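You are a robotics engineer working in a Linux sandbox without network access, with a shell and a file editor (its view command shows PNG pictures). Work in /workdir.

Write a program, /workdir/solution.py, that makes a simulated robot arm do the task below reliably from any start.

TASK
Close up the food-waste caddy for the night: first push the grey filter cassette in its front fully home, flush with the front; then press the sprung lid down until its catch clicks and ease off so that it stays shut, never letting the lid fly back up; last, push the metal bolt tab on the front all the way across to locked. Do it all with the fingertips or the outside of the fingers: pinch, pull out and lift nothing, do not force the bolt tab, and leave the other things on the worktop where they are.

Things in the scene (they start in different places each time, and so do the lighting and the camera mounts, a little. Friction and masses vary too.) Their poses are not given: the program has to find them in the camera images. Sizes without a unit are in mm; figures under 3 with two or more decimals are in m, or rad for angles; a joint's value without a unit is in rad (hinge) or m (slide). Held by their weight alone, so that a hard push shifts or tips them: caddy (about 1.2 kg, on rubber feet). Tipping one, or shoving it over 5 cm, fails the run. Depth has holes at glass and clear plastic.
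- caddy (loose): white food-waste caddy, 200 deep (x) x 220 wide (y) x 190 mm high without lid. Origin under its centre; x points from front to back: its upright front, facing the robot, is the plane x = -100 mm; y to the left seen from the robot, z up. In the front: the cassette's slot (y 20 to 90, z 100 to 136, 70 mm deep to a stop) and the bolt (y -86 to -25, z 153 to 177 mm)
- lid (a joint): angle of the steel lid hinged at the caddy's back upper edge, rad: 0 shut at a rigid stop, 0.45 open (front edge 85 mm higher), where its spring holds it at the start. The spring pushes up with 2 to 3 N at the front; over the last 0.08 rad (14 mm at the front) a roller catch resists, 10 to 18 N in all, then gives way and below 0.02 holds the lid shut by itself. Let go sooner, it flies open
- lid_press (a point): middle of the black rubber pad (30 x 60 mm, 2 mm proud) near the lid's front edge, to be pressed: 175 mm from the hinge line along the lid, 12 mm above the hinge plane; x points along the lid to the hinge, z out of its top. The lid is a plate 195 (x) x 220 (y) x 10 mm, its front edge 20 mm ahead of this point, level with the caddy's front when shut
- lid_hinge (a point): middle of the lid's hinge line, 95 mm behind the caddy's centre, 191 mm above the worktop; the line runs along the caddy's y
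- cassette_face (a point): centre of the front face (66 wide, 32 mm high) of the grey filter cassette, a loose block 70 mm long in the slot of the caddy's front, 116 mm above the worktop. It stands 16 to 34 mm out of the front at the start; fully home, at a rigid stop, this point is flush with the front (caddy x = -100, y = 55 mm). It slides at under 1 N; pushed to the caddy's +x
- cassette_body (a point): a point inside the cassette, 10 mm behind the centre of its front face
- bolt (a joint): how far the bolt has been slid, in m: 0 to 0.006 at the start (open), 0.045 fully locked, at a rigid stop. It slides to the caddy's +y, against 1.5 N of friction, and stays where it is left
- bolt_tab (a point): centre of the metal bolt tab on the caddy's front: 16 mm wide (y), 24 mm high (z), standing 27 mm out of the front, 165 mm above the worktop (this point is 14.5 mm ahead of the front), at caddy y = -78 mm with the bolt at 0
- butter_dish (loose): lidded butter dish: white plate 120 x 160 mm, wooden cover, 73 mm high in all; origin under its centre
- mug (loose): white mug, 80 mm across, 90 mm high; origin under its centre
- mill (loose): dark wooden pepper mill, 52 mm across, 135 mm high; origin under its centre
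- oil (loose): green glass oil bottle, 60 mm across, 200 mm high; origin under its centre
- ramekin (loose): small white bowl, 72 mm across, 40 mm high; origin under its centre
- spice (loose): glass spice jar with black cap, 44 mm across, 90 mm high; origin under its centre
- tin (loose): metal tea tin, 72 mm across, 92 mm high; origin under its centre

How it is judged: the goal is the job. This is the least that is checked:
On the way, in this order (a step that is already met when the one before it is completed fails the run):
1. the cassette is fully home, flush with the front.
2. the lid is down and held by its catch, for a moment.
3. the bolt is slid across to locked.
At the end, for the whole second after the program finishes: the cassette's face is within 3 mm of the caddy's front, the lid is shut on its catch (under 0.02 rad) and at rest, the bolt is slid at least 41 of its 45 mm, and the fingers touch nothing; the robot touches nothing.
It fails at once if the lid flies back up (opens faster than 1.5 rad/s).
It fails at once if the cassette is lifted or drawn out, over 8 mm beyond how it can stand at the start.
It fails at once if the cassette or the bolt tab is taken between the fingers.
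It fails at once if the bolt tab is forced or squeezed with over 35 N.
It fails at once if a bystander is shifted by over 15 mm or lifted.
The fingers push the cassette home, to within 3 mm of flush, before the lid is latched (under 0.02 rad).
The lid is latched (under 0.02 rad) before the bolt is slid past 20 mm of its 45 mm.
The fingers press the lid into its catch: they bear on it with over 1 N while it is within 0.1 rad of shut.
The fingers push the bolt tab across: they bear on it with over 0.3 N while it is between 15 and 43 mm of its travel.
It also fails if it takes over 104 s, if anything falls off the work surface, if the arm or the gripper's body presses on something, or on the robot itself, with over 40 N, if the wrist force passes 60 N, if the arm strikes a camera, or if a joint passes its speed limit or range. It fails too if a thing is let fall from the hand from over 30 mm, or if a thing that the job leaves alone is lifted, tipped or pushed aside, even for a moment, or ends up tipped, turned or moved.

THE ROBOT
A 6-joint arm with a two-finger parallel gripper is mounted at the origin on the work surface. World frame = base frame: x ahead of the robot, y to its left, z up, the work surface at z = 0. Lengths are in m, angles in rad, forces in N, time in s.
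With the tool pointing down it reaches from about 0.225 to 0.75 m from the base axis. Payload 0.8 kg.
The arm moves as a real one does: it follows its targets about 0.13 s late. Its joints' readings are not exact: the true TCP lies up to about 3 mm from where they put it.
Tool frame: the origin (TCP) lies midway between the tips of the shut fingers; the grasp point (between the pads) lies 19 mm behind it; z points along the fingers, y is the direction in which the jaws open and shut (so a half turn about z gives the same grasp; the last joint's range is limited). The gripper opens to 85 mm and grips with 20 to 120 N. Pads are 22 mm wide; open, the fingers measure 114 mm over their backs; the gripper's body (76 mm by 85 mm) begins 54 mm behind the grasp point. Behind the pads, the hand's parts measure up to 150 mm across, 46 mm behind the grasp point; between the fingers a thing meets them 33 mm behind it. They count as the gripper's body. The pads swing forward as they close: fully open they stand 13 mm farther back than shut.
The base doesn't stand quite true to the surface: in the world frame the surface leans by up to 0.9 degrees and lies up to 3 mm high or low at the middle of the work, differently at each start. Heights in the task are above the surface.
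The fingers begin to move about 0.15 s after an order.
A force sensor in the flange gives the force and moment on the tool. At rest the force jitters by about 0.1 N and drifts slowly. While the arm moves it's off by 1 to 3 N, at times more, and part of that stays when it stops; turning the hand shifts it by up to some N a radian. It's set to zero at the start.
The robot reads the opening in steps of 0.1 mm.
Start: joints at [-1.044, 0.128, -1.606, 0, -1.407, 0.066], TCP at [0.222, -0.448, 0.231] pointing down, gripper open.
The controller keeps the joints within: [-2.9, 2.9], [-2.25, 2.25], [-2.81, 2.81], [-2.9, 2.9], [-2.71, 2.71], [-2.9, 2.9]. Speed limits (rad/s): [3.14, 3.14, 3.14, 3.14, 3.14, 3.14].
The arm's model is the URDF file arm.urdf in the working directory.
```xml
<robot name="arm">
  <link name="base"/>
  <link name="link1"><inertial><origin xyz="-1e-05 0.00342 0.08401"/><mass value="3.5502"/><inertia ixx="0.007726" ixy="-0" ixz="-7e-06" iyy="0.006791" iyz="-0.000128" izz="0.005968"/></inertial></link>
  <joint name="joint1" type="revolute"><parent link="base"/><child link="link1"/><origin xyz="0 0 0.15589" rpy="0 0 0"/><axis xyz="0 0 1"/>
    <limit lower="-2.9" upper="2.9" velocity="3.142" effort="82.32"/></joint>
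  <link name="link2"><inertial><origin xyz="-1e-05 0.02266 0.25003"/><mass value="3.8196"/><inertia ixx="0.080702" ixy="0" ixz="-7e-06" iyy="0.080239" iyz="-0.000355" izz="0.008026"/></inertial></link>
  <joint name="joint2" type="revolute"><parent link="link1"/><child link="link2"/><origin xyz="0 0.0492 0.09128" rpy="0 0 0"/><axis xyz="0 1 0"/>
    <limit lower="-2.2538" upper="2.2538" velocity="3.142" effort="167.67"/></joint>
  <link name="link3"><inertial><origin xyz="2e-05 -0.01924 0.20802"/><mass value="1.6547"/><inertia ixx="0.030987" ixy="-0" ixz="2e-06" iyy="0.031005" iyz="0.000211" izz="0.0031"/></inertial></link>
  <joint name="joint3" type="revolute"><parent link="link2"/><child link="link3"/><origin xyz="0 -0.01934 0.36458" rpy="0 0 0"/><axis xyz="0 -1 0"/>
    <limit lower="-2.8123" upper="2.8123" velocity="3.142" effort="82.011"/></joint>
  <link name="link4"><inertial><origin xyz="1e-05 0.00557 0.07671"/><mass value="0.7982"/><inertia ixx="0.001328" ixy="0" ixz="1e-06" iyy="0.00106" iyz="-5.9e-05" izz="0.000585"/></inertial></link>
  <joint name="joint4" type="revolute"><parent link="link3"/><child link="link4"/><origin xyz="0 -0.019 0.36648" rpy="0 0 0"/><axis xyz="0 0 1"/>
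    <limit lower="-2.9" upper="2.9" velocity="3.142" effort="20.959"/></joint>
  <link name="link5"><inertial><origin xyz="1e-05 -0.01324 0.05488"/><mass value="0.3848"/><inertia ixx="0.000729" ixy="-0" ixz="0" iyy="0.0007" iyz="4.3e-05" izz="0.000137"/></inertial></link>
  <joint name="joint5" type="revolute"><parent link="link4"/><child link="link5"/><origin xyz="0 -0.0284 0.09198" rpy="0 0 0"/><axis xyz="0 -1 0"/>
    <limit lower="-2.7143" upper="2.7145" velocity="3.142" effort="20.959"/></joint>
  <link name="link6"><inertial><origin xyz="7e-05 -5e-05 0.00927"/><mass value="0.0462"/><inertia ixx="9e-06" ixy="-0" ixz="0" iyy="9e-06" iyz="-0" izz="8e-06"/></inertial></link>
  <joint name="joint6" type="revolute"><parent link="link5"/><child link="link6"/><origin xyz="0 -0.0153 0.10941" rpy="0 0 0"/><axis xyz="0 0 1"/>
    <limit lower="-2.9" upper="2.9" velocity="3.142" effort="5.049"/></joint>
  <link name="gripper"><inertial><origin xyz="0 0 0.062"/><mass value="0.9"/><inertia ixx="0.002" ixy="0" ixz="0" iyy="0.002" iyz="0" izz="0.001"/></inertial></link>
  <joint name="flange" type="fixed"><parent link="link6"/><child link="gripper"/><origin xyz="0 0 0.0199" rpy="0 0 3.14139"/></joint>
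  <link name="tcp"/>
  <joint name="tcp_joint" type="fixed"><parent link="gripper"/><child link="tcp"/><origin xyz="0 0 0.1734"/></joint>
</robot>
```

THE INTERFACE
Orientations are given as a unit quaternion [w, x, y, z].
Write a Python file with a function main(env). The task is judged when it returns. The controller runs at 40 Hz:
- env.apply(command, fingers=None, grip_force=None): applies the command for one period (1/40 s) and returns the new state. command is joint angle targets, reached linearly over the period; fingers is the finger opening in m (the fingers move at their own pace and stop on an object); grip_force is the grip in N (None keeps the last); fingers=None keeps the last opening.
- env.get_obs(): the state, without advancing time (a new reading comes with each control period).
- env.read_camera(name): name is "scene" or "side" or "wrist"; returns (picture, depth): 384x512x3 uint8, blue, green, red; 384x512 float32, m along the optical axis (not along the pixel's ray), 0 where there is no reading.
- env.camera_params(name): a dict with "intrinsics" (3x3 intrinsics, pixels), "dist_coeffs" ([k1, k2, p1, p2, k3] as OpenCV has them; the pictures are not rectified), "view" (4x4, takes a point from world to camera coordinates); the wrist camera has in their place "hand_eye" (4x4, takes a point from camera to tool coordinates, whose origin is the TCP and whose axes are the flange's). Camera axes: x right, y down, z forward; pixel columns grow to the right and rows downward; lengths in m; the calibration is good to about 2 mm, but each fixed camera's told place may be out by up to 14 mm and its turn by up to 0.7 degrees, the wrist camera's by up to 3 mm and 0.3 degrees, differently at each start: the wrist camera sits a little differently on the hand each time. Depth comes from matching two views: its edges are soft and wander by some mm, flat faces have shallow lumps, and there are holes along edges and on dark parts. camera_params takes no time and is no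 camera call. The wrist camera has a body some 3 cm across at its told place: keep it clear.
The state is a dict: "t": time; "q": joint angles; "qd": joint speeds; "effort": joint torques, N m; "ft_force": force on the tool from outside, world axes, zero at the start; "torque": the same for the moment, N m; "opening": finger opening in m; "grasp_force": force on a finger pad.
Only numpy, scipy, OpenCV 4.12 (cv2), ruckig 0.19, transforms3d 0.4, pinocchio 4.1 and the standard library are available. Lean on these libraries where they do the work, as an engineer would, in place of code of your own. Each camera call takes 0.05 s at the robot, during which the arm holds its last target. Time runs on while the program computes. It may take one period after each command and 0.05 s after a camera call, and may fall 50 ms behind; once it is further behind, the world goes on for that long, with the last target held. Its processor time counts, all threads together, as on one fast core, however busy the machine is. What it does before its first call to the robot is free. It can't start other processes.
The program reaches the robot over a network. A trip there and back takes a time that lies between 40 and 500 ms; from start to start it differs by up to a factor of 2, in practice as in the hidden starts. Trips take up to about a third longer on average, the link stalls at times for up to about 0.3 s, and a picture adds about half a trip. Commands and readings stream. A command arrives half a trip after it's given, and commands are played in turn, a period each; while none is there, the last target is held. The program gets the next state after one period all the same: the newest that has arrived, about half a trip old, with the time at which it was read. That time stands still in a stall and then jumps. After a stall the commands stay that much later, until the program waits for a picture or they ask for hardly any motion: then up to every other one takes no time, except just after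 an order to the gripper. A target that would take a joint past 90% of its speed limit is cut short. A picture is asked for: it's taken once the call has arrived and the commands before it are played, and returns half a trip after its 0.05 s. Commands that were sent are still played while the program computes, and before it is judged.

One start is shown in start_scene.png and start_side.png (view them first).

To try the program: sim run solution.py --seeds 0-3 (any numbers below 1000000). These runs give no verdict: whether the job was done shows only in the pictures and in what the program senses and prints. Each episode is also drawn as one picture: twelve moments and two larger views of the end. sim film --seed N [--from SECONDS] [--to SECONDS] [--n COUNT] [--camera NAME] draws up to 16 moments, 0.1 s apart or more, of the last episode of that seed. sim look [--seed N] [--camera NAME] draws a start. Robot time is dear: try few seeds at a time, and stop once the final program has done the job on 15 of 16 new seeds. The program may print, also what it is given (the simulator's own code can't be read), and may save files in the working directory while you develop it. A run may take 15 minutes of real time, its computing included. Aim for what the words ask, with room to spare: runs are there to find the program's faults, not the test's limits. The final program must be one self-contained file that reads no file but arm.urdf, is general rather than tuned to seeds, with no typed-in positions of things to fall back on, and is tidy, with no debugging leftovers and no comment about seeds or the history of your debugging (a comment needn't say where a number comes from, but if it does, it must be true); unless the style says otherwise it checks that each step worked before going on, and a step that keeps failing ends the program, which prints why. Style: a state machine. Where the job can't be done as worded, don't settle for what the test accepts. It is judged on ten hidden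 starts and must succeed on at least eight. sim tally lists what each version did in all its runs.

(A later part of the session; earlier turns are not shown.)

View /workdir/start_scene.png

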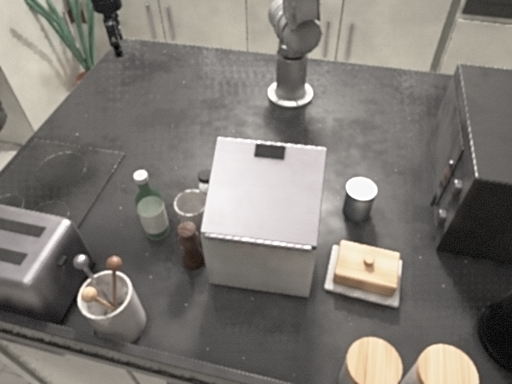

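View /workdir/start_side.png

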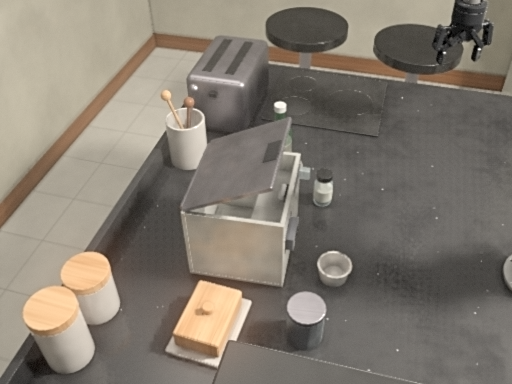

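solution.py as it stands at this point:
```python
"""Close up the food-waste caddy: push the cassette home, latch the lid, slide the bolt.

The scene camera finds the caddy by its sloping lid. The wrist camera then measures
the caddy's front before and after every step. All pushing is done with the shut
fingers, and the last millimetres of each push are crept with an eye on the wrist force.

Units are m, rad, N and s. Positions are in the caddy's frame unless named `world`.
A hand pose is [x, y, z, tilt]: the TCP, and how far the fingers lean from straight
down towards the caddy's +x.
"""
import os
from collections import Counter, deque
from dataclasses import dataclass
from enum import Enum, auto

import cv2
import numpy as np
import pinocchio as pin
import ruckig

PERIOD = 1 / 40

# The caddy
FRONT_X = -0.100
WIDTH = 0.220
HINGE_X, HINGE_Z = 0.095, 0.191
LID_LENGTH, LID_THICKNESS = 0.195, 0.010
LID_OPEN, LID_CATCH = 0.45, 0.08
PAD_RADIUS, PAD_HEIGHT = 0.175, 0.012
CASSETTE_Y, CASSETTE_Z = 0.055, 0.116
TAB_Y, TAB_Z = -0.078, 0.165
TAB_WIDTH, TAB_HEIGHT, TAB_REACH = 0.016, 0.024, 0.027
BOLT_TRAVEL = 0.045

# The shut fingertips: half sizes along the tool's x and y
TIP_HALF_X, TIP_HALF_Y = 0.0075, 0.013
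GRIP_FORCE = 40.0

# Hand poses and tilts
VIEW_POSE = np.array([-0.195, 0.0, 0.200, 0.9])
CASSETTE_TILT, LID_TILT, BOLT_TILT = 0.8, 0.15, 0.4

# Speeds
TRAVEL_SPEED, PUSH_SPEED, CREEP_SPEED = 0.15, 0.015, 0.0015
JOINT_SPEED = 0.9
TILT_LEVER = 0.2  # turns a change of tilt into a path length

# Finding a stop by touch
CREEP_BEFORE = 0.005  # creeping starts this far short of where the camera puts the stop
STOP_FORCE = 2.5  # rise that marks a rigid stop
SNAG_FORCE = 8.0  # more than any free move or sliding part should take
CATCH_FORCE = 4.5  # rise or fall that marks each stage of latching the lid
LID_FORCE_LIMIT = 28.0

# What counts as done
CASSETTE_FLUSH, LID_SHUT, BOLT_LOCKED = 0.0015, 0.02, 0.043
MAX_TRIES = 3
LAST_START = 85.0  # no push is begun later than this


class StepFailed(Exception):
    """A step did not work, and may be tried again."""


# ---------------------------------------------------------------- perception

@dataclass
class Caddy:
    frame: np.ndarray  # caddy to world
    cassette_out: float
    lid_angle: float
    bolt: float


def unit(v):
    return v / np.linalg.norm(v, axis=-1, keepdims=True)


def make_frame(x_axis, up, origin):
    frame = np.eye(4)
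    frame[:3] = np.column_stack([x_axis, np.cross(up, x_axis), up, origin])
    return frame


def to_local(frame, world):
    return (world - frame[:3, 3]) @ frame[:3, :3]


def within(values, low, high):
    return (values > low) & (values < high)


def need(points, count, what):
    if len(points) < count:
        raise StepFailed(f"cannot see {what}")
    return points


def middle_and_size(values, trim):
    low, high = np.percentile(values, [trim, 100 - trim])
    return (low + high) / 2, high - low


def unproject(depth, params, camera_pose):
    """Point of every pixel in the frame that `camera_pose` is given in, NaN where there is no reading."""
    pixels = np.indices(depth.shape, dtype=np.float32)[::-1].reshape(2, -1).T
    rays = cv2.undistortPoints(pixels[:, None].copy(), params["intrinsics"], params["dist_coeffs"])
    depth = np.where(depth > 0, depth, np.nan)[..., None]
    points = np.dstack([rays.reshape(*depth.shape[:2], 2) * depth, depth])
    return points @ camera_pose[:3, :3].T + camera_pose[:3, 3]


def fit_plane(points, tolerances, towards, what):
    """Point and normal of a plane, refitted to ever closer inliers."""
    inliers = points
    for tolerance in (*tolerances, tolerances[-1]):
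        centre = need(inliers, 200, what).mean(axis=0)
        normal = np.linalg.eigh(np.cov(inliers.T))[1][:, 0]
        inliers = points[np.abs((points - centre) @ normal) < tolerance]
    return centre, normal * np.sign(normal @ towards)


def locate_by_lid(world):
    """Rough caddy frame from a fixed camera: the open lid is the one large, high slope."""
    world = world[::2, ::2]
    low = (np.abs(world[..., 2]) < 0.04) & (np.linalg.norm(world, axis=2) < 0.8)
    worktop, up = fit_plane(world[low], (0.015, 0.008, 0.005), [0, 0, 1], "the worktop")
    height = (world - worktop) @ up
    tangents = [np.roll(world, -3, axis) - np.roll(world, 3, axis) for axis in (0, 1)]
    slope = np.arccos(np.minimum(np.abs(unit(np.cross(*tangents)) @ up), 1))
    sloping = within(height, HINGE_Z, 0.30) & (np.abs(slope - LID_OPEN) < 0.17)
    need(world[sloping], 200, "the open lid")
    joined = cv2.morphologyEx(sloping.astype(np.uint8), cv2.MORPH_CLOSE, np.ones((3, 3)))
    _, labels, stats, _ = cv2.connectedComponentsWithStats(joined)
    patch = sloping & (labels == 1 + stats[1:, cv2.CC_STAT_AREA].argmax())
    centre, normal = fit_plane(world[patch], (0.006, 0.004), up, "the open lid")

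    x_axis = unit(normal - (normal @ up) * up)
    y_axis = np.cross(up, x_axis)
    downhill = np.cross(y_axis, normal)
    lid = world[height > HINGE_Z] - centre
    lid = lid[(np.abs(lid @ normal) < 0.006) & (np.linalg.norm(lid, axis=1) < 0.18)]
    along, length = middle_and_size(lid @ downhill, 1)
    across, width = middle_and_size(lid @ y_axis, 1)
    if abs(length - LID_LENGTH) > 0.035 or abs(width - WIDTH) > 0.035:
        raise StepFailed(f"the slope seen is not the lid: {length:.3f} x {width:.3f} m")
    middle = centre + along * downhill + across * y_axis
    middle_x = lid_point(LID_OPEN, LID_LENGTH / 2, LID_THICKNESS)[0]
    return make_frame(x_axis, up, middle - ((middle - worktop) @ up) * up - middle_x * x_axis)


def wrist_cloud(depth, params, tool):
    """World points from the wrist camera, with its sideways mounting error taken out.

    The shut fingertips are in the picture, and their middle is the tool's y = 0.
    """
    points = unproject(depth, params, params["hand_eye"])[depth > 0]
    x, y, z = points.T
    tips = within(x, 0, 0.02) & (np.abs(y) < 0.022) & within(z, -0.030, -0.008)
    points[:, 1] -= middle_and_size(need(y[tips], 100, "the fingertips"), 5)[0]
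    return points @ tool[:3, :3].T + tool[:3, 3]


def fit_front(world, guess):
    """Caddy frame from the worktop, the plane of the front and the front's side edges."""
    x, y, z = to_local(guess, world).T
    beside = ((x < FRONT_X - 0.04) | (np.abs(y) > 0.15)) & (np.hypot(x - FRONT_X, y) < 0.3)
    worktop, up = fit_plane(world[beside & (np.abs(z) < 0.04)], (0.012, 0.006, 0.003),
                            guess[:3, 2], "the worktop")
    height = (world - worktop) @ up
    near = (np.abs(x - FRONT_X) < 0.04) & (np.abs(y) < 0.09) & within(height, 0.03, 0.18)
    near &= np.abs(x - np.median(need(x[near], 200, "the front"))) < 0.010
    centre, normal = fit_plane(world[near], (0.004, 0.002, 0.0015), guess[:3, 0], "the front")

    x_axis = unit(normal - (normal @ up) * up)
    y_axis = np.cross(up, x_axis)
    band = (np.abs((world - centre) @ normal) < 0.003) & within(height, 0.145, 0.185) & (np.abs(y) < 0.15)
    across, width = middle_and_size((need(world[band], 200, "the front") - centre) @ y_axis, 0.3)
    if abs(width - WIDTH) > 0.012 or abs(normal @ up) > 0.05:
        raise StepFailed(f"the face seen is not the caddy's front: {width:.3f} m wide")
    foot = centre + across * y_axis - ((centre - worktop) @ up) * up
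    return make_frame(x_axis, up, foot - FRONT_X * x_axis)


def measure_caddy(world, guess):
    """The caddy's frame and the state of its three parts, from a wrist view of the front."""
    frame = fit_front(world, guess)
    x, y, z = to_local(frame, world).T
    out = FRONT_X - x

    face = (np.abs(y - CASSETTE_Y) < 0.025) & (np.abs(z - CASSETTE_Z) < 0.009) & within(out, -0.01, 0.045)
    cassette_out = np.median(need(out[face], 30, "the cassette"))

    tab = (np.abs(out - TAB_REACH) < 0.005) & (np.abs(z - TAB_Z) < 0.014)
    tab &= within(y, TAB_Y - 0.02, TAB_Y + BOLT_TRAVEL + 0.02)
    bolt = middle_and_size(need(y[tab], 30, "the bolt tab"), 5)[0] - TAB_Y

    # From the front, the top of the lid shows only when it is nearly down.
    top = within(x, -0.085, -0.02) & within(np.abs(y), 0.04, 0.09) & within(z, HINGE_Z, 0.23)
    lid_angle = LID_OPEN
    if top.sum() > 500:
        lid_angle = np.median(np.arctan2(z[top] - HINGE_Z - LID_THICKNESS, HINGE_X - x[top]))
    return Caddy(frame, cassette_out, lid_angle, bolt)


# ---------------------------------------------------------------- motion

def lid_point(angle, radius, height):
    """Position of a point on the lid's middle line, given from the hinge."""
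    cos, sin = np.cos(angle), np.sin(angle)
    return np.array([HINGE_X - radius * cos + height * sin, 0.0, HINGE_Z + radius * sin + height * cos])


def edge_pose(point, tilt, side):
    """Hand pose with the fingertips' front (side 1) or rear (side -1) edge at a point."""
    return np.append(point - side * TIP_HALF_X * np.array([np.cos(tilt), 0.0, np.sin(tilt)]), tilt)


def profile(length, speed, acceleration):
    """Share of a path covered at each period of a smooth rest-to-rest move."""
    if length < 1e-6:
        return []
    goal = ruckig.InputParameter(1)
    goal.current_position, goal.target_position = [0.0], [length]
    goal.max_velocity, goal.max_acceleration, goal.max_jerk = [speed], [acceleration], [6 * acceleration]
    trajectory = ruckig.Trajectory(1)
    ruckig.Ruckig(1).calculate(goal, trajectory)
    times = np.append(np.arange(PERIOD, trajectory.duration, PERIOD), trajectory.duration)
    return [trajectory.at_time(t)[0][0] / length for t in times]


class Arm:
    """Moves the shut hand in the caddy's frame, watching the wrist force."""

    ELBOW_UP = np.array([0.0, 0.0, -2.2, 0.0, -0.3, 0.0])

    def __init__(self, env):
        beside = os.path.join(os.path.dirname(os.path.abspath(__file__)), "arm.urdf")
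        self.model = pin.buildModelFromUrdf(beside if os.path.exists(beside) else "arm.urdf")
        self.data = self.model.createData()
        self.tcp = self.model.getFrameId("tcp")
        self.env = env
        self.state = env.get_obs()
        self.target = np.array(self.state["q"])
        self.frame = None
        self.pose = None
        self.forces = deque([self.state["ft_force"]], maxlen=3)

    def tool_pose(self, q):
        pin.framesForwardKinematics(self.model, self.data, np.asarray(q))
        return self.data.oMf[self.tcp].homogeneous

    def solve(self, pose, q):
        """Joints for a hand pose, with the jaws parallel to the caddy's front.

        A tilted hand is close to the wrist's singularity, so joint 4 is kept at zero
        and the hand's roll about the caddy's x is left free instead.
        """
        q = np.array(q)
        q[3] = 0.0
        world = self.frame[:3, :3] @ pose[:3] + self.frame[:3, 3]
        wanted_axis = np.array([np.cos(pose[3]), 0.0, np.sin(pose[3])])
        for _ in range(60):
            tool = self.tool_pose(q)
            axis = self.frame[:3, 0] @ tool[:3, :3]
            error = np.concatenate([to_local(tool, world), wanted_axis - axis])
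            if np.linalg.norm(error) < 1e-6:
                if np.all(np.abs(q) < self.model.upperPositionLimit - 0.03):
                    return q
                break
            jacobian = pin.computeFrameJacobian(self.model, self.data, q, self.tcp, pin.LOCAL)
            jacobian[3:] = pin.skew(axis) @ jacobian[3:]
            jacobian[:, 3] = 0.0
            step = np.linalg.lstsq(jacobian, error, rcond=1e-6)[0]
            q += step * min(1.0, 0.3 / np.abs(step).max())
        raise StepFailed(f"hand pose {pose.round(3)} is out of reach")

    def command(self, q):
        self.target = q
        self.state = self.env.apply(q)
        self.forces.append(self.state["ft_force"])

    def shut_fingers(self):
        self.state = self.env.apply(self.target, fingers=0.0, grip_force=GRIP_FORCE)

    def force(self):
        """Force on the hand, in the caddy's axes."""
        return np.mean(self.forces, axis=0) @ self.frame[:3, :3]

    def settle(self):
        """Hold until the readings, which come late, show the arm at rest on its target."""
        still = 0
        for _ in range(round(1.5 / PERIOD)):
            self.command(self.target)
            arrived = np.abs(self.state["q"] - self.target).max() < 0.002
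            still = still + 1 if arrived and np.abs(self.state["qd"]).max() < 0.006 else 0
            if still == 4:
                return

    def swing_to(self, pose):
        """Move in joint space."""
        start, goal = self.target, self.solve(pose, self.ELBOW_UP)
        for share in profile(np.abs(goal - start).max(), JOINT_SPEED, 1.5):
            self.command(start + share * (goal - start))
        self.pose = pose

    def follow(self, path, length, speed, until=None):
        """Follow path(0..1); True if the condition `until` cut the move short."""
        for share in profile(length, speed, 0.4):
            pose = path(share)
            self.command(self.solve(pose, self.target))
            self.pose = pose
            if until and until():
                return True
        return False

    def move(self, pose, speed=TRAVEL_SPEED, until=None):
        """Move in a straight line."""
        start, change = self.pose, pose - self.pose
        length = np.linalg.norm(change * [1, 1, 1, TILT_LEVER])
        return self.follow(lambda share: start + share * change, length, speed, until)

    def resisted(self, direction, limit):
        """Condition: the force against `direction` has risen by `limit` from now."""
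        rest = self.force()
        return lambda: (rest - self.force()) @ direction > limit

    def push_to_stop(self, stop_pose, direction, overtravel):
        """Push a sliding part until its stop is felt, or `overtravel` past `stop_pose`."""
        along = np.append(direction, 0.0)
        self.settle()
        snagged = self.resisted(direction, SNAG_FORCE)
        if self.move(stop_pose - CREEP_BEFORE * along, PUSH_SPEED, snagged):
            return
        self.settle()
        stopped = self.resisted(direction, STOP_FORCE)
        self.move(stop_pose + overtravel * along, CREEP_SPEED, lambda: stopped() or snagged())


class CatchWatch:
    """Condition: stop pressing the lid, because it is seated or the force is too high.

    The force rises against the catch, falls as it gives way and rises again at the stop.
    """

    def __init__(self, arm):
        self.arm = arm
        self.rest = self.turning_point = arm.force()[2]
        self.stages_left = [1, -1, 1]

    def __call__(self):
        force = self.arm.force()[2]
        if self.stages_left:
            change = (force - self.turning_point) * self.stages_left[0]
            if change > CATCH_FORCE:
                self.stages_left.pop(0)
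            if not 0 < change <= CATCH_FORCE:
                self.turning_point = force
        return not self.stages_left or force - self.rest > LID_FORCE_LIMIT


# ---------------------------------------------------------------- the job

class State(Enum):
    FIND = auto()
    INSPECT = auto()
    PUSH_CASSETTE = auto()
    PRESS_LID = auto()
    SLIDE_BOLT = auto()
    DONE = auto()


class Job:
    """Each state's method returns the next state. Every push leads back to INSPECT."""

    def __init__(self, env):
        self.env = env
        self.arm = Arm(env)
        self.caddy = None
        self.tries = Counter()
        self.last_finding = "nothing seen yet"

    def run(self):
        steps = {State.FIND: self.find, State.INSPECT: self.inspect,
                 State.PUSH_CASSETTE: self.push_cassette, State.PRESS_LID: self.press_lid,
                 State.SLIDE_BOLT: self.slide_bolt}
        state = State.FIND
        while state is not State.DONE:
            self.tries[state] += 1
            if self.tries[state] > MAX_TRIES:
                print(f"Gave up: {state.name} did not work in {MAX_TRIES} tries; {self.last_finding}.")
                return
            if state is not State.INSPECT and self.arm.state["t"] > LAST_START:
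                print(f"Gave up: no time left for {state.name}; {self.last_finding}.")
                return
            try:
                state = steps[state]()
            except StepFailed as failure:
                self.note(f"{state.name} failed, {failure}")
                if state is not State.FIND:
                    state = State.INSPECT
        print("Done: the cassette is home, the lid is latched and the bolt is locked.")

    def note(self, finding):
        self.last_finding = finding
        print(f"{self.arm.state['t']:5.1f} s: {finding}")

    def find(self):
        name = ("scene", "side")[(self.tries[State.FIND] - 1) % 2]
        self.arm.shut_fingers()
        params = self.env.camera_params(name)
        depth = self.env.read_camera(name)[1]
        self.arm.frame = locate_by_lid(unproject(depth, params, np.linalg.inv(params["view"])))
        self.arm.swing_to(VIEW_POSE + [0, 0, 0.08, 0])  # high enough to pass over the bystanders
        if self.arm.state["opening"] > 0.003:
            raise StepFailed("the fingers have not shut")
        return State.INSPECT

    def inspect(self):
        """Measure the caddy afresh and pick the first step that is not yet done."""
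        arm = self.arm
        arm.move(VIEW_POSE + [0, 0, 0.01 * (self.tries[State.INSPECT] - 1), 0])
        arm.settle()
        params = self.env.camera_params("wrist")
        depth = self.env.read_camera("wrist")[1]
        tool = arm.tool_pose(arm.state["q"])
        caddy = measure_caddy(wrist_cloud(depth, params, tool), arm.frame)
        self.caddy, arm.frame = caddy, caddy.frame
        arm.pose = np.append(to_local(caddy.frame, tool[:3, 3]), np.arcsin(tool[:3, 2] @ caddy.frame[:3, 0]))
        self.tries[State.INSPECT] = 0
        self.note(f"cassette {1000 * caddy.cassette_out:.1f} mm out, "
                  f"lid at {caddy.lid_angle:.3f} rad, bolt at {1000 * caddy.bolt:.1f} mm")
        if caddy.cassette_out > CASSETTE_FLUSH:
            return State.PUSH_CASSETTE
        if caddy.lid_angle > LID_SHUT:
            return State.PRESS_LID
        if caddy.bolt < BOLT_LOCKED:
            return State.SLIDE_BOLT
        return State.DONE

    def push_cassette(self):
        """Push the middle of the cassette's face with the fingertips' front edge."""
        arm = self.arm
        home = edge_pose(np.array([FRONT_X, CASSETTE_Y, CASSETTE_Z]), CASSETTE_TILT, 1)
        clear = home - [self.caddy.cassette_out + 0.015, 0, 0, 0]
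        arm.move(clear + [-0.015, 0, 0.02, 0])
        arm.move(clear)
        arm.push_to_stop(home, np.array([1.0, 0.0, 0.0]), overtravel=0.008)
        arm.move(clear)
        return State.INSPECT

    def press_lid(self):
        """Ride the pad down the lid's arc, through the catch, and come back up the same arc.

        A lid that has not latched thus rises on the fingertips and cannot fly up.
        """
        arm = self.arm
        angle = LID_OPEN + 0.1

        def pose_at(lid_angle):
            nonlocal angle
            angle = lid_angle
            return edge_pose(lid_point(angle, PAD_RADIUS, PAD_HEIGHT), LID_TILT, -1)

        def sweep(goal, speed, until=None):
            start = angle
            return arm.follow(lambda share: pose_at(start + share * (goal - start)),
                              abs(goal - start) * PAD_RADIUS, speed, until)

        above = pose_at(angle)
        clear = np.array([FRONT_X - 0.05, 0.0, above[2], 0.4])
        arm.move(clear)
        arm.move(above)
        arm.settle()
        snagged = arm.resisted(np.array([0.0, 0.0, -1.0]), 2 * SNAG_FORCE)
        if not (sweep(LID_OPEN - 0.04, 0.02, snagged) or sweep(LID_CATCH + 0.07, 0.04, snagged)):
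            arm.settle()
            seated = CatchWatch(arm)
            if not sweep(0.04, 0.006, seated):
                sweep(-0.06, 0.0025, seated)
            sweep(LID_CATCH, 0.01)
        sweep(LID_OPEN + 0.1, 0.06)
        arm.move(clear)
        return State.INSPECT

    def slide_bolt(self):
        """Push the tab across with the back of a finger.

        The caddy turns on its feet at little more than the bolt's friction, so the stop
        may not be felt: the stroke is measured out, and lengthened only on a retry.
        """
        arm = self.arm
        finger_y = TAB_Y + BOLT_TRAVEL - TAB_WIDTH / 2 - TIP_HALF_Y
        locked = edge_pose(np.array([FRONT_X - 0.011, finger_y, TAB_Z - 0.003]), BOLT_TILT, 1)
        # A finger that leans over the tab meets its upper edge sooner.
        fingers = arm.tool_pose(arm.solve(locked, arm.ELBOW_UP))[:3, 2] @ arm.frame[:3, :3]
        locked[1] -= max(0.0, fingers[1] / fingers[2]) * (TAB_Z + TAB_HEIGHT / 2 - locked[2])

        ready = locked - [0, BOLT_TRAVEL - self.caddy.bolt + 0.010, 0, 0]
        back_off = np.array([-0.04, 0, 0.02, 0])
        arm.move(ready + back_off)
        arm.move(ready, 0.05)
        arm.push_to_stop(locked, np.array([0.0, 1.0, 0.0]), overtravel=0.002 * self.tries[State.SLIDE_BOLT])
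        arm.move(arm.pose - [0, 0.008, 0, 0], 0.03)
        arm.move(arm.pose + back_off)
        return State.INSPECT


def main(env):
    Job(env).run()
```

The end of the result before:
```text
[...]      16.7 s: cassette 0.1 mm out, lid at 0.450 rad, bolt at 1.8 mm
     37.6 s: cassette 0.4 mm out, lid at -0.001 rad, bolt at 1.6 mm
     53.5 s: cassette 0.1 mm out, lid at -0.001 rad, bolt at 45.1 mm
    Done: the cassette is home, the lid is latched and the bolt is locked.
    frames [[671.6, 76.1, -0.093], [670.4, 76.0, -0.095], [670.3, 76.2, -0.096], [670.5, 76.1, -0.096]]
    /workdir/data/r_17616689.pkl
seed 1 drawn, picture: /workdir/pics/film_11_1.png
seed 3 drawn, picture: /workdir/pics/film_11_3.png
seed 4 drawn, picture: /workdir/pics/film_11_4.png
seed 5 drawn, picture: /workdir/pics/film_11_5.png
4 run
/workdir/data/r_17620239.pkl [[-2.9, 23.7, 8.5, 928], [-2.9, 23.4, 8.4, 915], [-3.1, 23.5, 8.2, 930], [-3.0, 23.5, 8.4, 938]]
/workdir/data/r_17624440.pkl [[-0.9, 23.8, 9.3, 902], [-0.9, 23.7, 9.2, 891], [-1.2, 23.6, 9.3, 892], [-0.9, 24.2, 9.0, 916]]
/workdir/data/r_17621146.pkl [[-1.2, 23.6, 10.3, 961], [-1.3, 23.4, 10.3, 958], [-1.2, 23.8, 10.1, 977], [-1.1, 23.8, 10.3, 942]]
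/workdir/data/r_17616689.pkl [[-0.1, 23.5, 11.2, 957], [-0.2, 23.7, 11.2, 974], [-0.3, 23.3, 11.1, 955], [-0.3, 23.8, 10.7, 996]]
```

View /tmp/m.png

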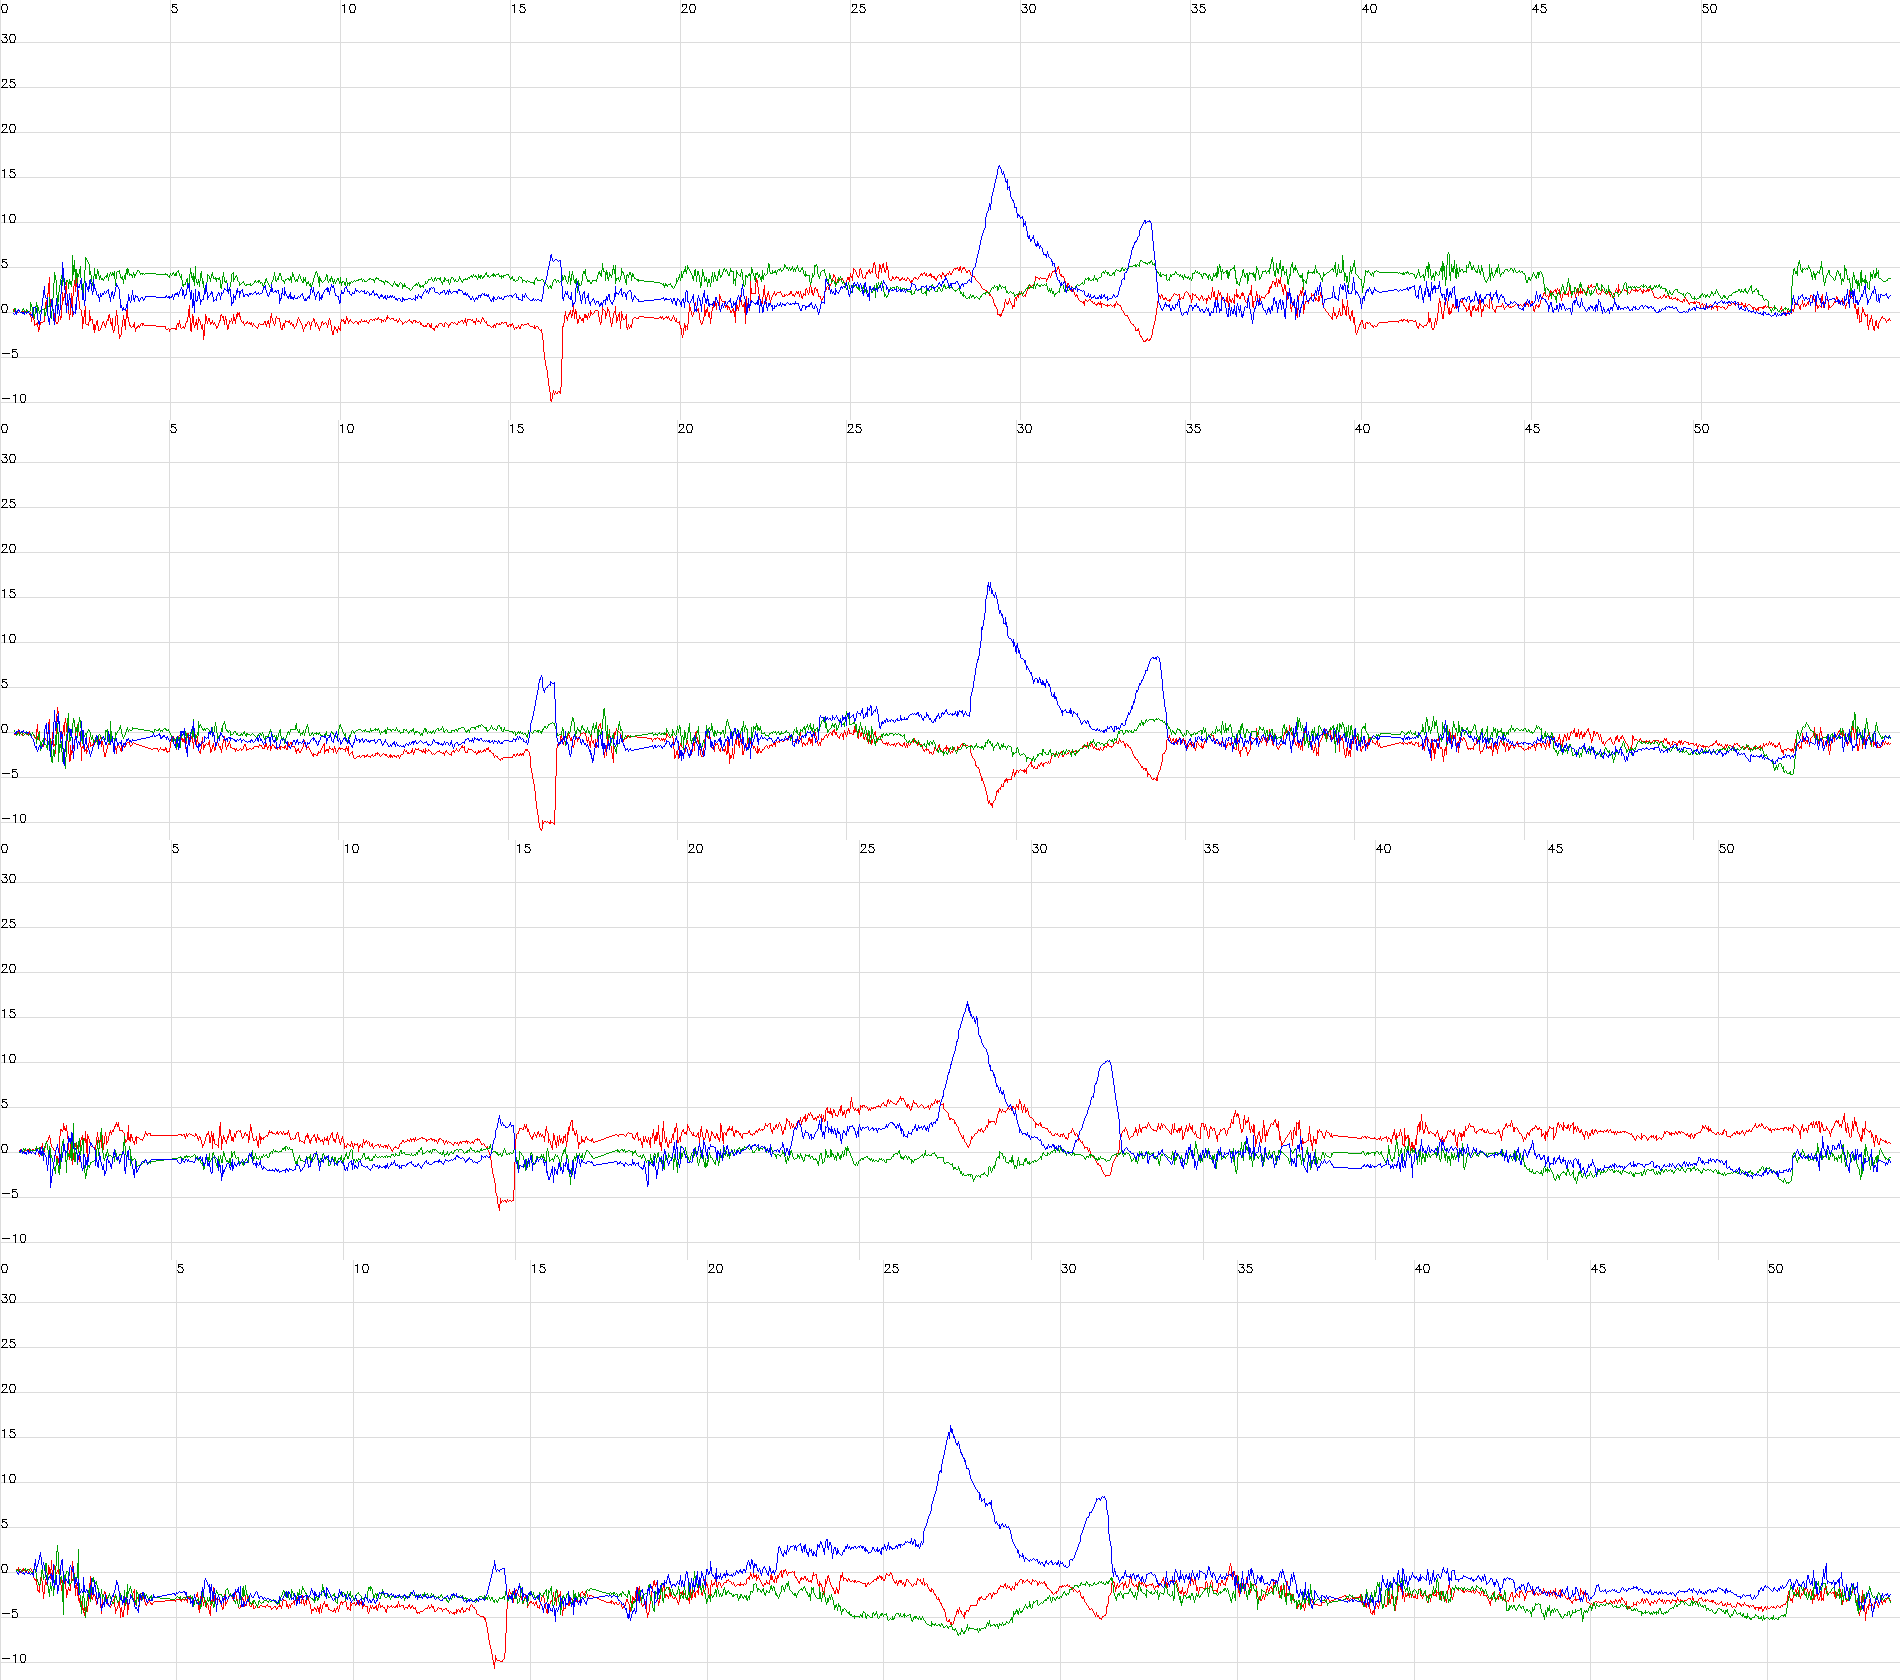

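```bash
cd /workdir; cat > dev/ev.py <<'E'
import sys,numpy as np
for f in sys.argv[1:]:
    d=np.load(f[:-4]+'.npz');t,F,P=d['t'],d['F'],d['P']
    c=(abs(P[:,1]-55)<2)&(abs(P[:,2]-110)<4);l=(abs(P[:,1])<3)&(P[:,0]>-90);b=(abs(P[:,2]-159)<3)&(P[:,0]>-125)
    print(f[-12:],'cass x max %.1f'%P[c,0].max(),'lid z min %.1f'%P[l,2].min(),'bolt y max %.1f'%P[b,1].max())
E
python dev/ev.py $(grep -o '/workdir/data/r_.*pkl' /tmp/out.txt); sim film --seed 5 --from 8 --to 52 --n 12 --camera side
```

```text
17620239.pkl cass x max -102.3 lid z min 203.5 bolt y max -53.6
17624440.pkl cass x max -102.9 lid z min 202.3 bolt y max -55.2
17621146.pkl cass x max -105.5 lid z min 204.8 bolt y max -52.3
17616689.pkl cass x max -106.5 lid z min 204.0 bolt y max -52.0
picture: /workdir/pics/part_0_5.png
```

View /workdir/pics/part_0_5.png

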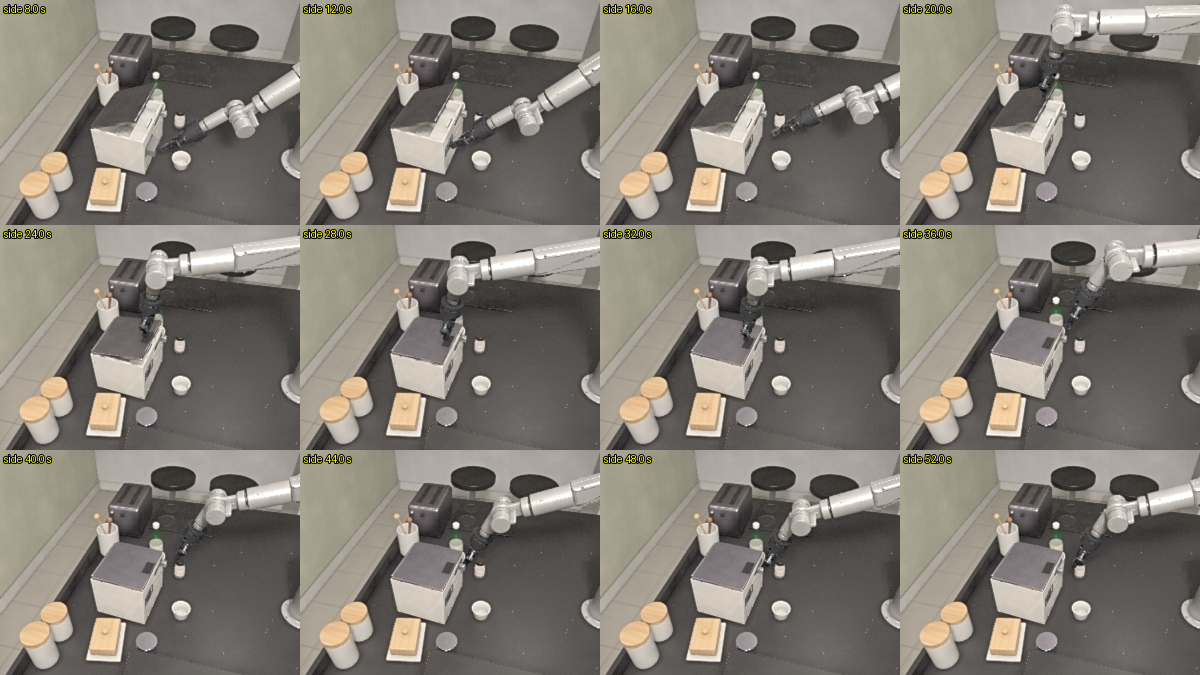

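```bash
cd /workdir; python - <<'E'
s=open('solution.py').read()
s=s.replace("        arm.push_to_stop(locked, np.array([0.0, 1.0, 0.0]), overtravel=0.002 * self.tries[State.SLIDE_BOLT])","        overtravel = 0.001 + 0.002 * self.tries[State.SLIDE_BOLT]\n        arm.push_to_stop(locked, np.array([0.0, 1.0, 0.0]), overtravel)")
s=s.replace("0.0015, 0.02, 0.043\n","0.0015, 0.02, 0.0435\n")
s=s.replace("""The caddy turns on its feet at little more than the bolt's friction, so the stop
        may not be felt: the stroke is measured out, and lengthened only on a retry.""","""A few newtons on the tab turn the caddy on its feet, so the stop may not be
        felt: the stroke is measured out, and lengthened only on a retry.""")
s=s.replace("""        arm.move(VIEW_POSE + [0, 0, 0.01 * (self.tries[State.INSPECT] - 1), 0])
""","""        arm.move(VIEW_POSE + [0, 0, 0.01 * (self.tries[State.INSPECT] - 1), 0])  # higher on each retry
""")
s=s.replace('''    def find(self):
''','''    def find(self):
        """Locate the caddy roughly, trying the fixed cameras in turn, and face its front."""
''')
open('solution.py','w').write(s)
E
sed -n '195,500p' solution.py; sim run solution.py --seeds 100-105
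```

```text
    tab &= within(y, TAB_Y - 0.02, TAB_Y + BOLT_TRAVEL + 0.02)
    bolt = middle_and_size(need(y[tab], 30, "the bolt tab"), 5)[0] - TAB_Y

    # From the front, the top of the lid shows only when it is nearly down.
    top = within(x, -0.085, -0.02) & within(np.abs(y), 0.04, 0.09) & within(z, HINGE_Z, 0.23)
    lid_angle = LID_OPEN
    if top.sum() > 500:
        lid_angle = np.median(np.arctan2(z[top] - HINGE_Z - LID_THICKNESS, HINGE_X - x[top]))
    return Caddy(frame, cassette_out, lid_angle, bolt)


# ---------------------------------------------------------------- motion

def lid_point(angle, radius, height):
    """Position of a point on the lid's middle line, given from the hinge."""
    cos, sin = np.cos(angle), np.sin(angle)
    return np.array([HINGE_X - radius * cos + height * sin, 0.0, HINGE_Z + radius * sin + height * cos])


def edge_pose(point, tilt, side):
    """Hand pose with the fingertips' front (side 1) or rear (side -1) edge at a point."""
    return np.append(point - side * TIP_HALF_X * np.array([np.cos(tilt), 0.0, np.sin(tilt)]), tilt)


def profile(length, speed, acceleration):
    """Share of a path covered at each period of a smooth rest-to-rest move."""
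    if length < 1e-6:
        return []
    goal = ruckig.InputParameter(1)
    goal.current_position, goal.target_position = [0.0], [length]
    goal.max_velocity, goal.max_acceleration, goal.max_jerk = [speed], [acceleration], [6 * acceleration]
    trajectory = ruckig.Trajectory(1)
    ruckig.Ruckig(1).calculate(goal, trajectory)
    times = np.append(np.arange(PERIOD, trajectory.duration, PERIOD), trajectory.duration)
    return [trajectory.at_time(t)[0][0] / length for t in times]


class Arm:
    """Moves the shut hand in the caddy's frame, watching the wrist force."""

    ELBOW_UP = np.array([0.0, 0.0, -2.2, 0.0, -0.3, 0.0])

    def __init__(self, env):
        beside = os.path.join(os.path.dirname(os.path.abspath(__file__)), "arm.urdf")
        self.model = pin.buildModelFromUrdf(beside if os.path.exists(beside) else "arm.urdf")
        self.data = self.model.createData()
        self.tcp = self.model.getFrameId("tcp")
        self.env = env
        self.state = env.get_obs()
        self.target = np.array(self.state["q"])
        self.frame = None
        self.pose = None
        self.forces = deque([self.state["ft_force"]], maxlen=3)

    def tool_pose(self, q):
        pin.framesForwardKinematics(self.model, self.data, np.asarray(q))
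        return self.data.oMf[self.tcp].homogeneous

    def solve(self, pose, q):
        """Joints for a hand pose, with the jaws parallel to the caddy's front.

        A tilted hand is close to the wrist's singularity, so joint 4 is kept at zero
        and the hand's roll about the caddy's x is left free instead.
        """
        q = np.array(q)
        q[3] = 0.0
        world = self.frame[:3, :3] @ pose[:3] + self.frame[:3, 3]
        wanted_axis = np.array([np.cos(pose[3]), 0.0, np.sin(pose[3])])
        for _ in range(60):
            tool = self.tool_pose(q)
            axis = self.frame[:3, 0] @ tool[:3, :3]
            error = np.concatenate([to_local(tool, world), wanted_axis - axis])
            if np.linalg.norm(error) < 1e-6:
                if np.all(np.abs(q) < self.model.upperPositionLimit - 0.03):
                    return q
                break
            jacobian = pin.computeFrameJacobian(self.model, self.data, q, self.tcp, pin.LOCAL)
            jacobian[3:] = pin.skew(axis) @ jacobian[3:]
            jacobian[:, 3] = 0.0
            step = np.linalg.lstsq(jacobian, error, rcond=1e-6)[0]
            q += step * min(1.0, 0.3 / np.abs(step).max())
        raise StepFailed(f"hand pose {pose.round(3)} is out of reach")

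    def command(self, q):
        self.target = q
        self.state = self.env.apply(q)
        self.forces.append(self.state["ft_force"])

    def shut_fingers(self):
        self.state = self.env.apply(self.target, fingers=0.0, grip_force=GRIP_FORCE)

    def force(self):
        """Force on the hand, in the caddy's axes."""
        return np.mean(self.forces, axis=0) @ self.frame[:3, :3]

    def settle(self):
        """Hold until the readings, which come late, show the arm at rest on its target."""
        still = 0
        for _ in range(round(1.5 / PERIOD)):
            self.command(self.target)
            arrived = np.abs(self.state["q"] - self.target).max() < 0.002
            still = still + 1 if arrived and np.abs(self.state["qd"]).max() < 0.006 else 0
            if still == 4:
                return

    def swing_to(self, pose):
        """Move in joint space."""
        start, goal = self.target, self.solve(pose, self.ELBOW_UP)
        for share in profile(np.abs(goal - start).max(), JOINT_SPEED, 1.5):
            self.command(start + share * (goal - start))
        self.pose = pose

    def follow(self, path, length, speed, until=None):
        """Follow path(0..1); True if the condition `until` cut the move short."""
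        for share in profile(length, speed, 0.4):
            pose = path(share)
            self.command(self.solve(pose, self.target))
            self.pose = pose
            if until and until():
                return True
        return False

    def move(self, pose, speed=TRAVEL_SPEED, until=None):
        """Move in a straight line."""
        start, change = self.pose, pose - self.pose
        length = np.linalg.norm(change * [1, 1, 1, TILT_LEVER])
        return self.follow(lambda share: start + share * change, length, speed, until)

    def resisted(self, direction, limit):
        """Condition: the force against `direction` has risen by `limit` from now."""
        rest = self.force()
        return lambda: (rest - self.force()) @ direction > limit

    def push_to_stop(self, stop_pose, direction, overtravel):
        """Push a sliding part until its stop is felt, or `overtravel` past `stop_pose`."""
        along = np.append(direction, 0.0)
        self.settle()
        snagged = self.resisted(direction, SNAG_FORCE)
        if self.move(stop_pose - CREEP_BEFORE * along, PUSH_SPEED, snagged):
            return
        self.settle()
        stopped = self.resisted(direction, STOP_FORCE)
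        self.move(stop_pose + overtravel * along, CREEP_SPEED, lambda: stopped() or snagged())


class CatchWatch:
    """Condition: stop pressing the lid, because it is seated or the force is too high.

    The force rises against the catch, falls as it gives way and rises again at the stop.
    """

    def __init__(self, arm):
        self.arm = arm
        self.rest = self.turning_point = arm.force()[2]
        self.stages_left = [1, -1, 1]

    def __call__(self):
        force = self.arm.force()[2]
        if self.stages_left:
            change = (force - self.turning_point) * self.stages_left[0]
            if change > CATCH_FORCE:
                self.stages_left.pop(0)
            if not 0 < change <= CATCH_FORCE:
                self.turning_point = force
        return not self.stages_left or force - self.rest > LID_FORCE_LIMIT


# ---------------------------------------------------------------- the job

class State(Enum):
    FIND = auto()
    INSPECT = auto()
    PUSH_CASSETTE = auto()
    PRESS_LID = auto()
    SLIDE_BOLT = auto()
    DONE = auto()


class Job:
    """Each state's method returns the next state. Every push leads back to INSPECT."""

    def __init__(self, env):
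        self.env = env
        self.arm = Arm(env)
        self.caddy = None
        self.tries = Counter()
        self.last_finding = "nothing seen yet"

    def run(self):
        steps = {State.FIND: self.find, State.INSPECT: self.inspect,
                 State.PUSH_CASSETTE: self.push_cassette, State.PRESS_LID: self.press_lid,
                 State.SLIDE_BOLT: self.slide_bolt}
        state = State.FIND
        while state is not State.DONE:
            self.tries[state] += 1
            if self.tries[state] > MAX_TRIES:
                print(f"Gave up: {state.name} did not work in {MAX_TRIES} tries; {self.last_finding}.")
                return
            if state is not State.INSPECT and self.arm.state["t"] > LAST_START:
                print(f"Gave up: no time left for {state.name}; {self.last_finding}.")
                return
            try:
                state = steps[state]()
            except StepFailed as failure:
                self.note(f"{state.name} failed, {failure}")
                if state is not State.FIND:
                    state = State.INSPECT
        print("Done: the cassette is home, the lid is latched and the bolt is locked.")

    def note(self, finding):
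        self.last_finding = finding
        print(f"{self.arm.state['t']:5.1f} s: {finding}")

    def find(self):
        """Locate the caddy roughly, trying the fixed cameras in turn, and face its front."""
        name = ("scene", "side")[(self.tries[State.FIND] - 1) % 2]
        self.arm.shut_fingers()
        params = self.env.camera_params(name)
        depth = self.env.read_camera(name)[1]
        self.arm.frame = locate_by_lid(unproject(depth, params, np.linalg.inv(params["view"])))
        self.arm.swing_to(VIEW_POSE + [0, 0, 0.08, 0])  # high enough to pass over the bystanders
        if self.arm.state["opening"] > 0.003:
            raise StepFailed("the fingers have not shut")
        return State.INSPECT

    def inspect(self):
        """Measure the caddy afresh and pick the first step that is not yet done."""
        arm = self.arm
        arm.move(VIEW_POSE + [0, 0, 0.01 * (self.tries[State.INSPECT] - 1), 0])  # higher on each retry
        arm.settle()
        params = self.env.camera_params("wrist")
        depth = self.env.read_camera("wrist")[1]
        tool = arm.tool_pose(arm.state["q"])
        caddy = measure_caddy(wrist_cloud(depth, params, tool), arm.frame)
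        self.caddy, arm.frame = caddy, caddy.frame
        arm.pose = np.append(to_local(caddy.frame, tool[:3, 3]), np.arcsin(tool[:3, 2] @ caddy.frame[:3, 0]))
        self.tries[State.INSPECT] = 0
        self.note(f"cassette {1000 * caddy.cassette_out:.1f} mm out, "
                  f"lid at {caddy.lid_angle:.3f} rad, bolt at {1000 * caddy.bolt:.1f} mm")
        if caddy.cassette_out > CASSETTE_FLUSH:
            return State.PUSH_CASSETTE
        if caddy.lid_angle > LID_SHUT:
            return State.PRESS_LID
        if caddy.bolt < BOLT_LOCKED:
            return State.SLIDE_BOLT
        return State.DONE

    def push_cassette(self):
        """Push the middle of the cassette's face with the fingertips' front edge."""
        arm = self.arm
        home = edge_pose(np.array([FRONT_X, CASSETTE_Y, CASSETTE_Z]), CASSETTE_TILT, 1)
        clear = home - [self.caddy.cassette_out + 0.015, 0, 0, 0]
        arm.move(clear + [-0.015, 0, 0.02, 0])
        arm.move(clear)
        arm.push_to_stop(home, np.array([1.0, 0.0, 0.0]), overtravel=0.008)
        arm.move(clear)
        return State.INSPECT

    def press_lid(self):
        """Ride the pad down the lid's arc, through the catch, and come back up the same arc.

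        A lid that has not latched thus rises on the fingertips and cannot fly up.
        """
        arm = self.arm
        angle = LID_OPEN + 0.1

        def pose_at(lid_angle):
            nonlocal angle
            angle = lid_angle
            return edge_pose(lid_point(angle, PAD_RADIUS, PAD_HEIGHT), LID_TILT, -1)

        def sweep(goal, speed, until=None):
            start = angle
            return arm.follow(lambda share: pose_at(start + share * (goal - start)),
                              abs(goal - start) * PAD_RADIUS, speed, until)

        above = pose_at(angle)
        clear = np.array([FRONT_X - 0.05, 0.0, above[2], 0.4])
        arm.move(clear)
        arm.move(above)
        arm.settle()
        snagged = arm.resisted(np.array([0.0, 0.0, -1.0]), 2 * SNAG_FORCE)
        if not (sweep(LID_OPEN - 0.04, 0.02, snagged) or sweep(LID_CATCH + 0.07, 0.04, snagged)):
            arm.settle()
            seated = CatchWatch(arm)
            if not sweep(0.04, 0.006, seated):
                sweep(-0.06, 0.0025, seated)
            sweep(LID_CATCH, 0.01)
        sweep(LID_OPEN + 0.1, 0.06)
        arm.move(clear)
        return State.INSPECT

    def slide_bolt(self):
        """Push the tab across with the back of a finger.

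        A few newtons on the tab turn the caddy on its feet, so the stop may not be
        felt: the stroke is measured out, and lengthened only on a retry.
        """
        arm = self.arm
        finger_y = TAB_Y + BOLT_TRAVEL - TAB_WIDTH / 2 - TIP_HALF_Y
        locked = edge_pose(np.array([FRONT_X - 0.011, finger_y, TAB_Z - 0.003]), BOLT_TILT, 1)
        # A finger that leans over the tab meets its upper edge sooner.
        fingers = arm.tool_pose(arm.solve(locked, arm.ELBOW_UP))[:3, 2] @ arm.frame[:3, :3]
        locked[1] -= max(0.0, fingers[1] / fingers[2]) * (TAB_Z + TAB_HEIGHT / 2 - locked[2])

        ready = locked - [0, BOLT_TRAVEL - self.caddy.bolt + 0.010, 0, 0]
seed 100: ran (60.13 s)
  peaks (forces smoothed over 0.04 s; joint_speed as a share of its limit): {'wrist_N': 17.24, 'joint_speed': 0.32}
  printed:
      4.4 s: cassette 16.7 mm out, lid at 0.450 rad, bolt at 5.9 mm
     19.3 s: cassette 0.1 mm out, lid at 0.450 rad, bolt at 5.5 mm
     41.2 s: cassette 0.2 mm out, lid at -0.010 rad, bolt at 5.9 mm
     57.9 s: cassette 0.3 mm out, lid at -0.009 rad, bolt at 45.8 mm
    Done: the cassette is home, the lid is latched and the bolt is locked.
seed 101: ran (55.08 s)
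  peaks (forces smoothed over 0.04 s; joint_speed as a share of its limit): {'wrist_N': 15.08, 'joint_speed': 0.29}
  printed:
      4.0 s: cassette 29.2 mm out, lid at 0.450 rad, bolt at 6.8 mm
     17.9 s: cassette 0.2 mm out, lid at 0.450 rad, bolt at 6.2 mm
     37.1 s: cassette 0.3 mm out, lid at 0.012 rad, bolt at 6.5 mm
     53.2 s: cassette 0.5 mm out, lid at 0.012 rad, bolt at 46.0 mm
    Done: the cassette is home, the lid is latched and the bolt is locked.
seed 102: ran (56.5 s)
  peaks (forces smoothed over 0.04 s; joint_speed as a share of its limit): {'wrist_N': 18.81, 'joint_speed': 0.29}
  printed:
      4.1 s: cassette 22.0 mm out, lid at 0.450 rad, bolt at 7.7 mm
     15.5 s: cassette 0.1 mm out, lid at 0.450 rad, bolt at 8.2 mm
     38.3 s: cassette -0.2 mm out, lid at -0.029 rad, bolt at 8.5 mm
     54.5 s: cassette -0.2 mm out, lid at -0.030 rad, bolt at 46.3 mm
    Done: the cassette is home, the lid is latched and the bolt is locked.
seed 103: ran (53.49 s)
  peaks (forces smoothed over 0.04 s; joint_speed as a share of its limit): {'wrist_N': 15.41, 'joint_speed': 0.29}
  printed:
      4.1 s: cassette 18.8 mm out, lid at 0.450 rad, bolt at 4.4 mm
     16.7 s: cassette 0.3 mm out, lid at 0.450 rad, bolt at 5.0 mm
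     36.8 s: cassette 0.1 mm out, lid at 0.001 rad, bolt at 4.9 mm
     51.6 s: cassette 0.1 mm out, lid at 0.002 rad, bolt at 45.2 mm
    Done: the cassette is home, the lid is latched and the bolt is locked.
seed 104: ran (59.92 s)
  peaks (forces smoothed over 0.04 s; joint_speed as a share of its limit): {'wrist_N': 15.61, 'joint_speed': 0.32}
  printed:
      4.5 s: cassette 27.7 mm out, lid at 0.450 rad, bolt at 5.0 mm
     19.2 s: cassette 0.2 mm out, lid at 0.450 rad, bolt at 4.6 mm
     40.7 s: cassette 0.2 mm out, lid at -0.002 rad, bolt at 4.6 mm
     57.8 s: cassette 0.3 mm out, lid at -0.001 rad, bolt at 45.3 mm
    Done: the cassette is home, the lid is latched and the bolt is locked.
seed 105: ran (9.61 s)
  peaks (forces smoothed over 0.04 s; joint_speed as a share of its limit): {'wrist_N': 0.69, 'joint_speed': 0.29}
  printed:
      4.4 s: INSPECT failed, the face seen is not the caddy's front: 0.218 m wide
      6.0 s: INSPECT failed, the face seen is not the caddy's front: 0.216 m wide
      7.6 s: INSPECT failed, the face seen is not the caddy's front: 0.217 m wide
    Gave up: INSPECT did not work in 3 tries; INSPECT failed, the face seen is not the caddy's front: 0.217 m wide.
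seed 100 drawn, picture: /workdir/pics/film_17_100.png
seed 101 drawn, picture: /workdir/pics/film_17_101.png
seed 102 drawn, picture: /workdir/pics/film_17_102.png
seed 103 drawn, picture: /workdir/pics/film_17_103.png
seed 104 drawn, picture: /workdir/pics/film_17_104.png
seed 105 drawn, picture: /workdir/pics/film_17_105.png
6 run
```

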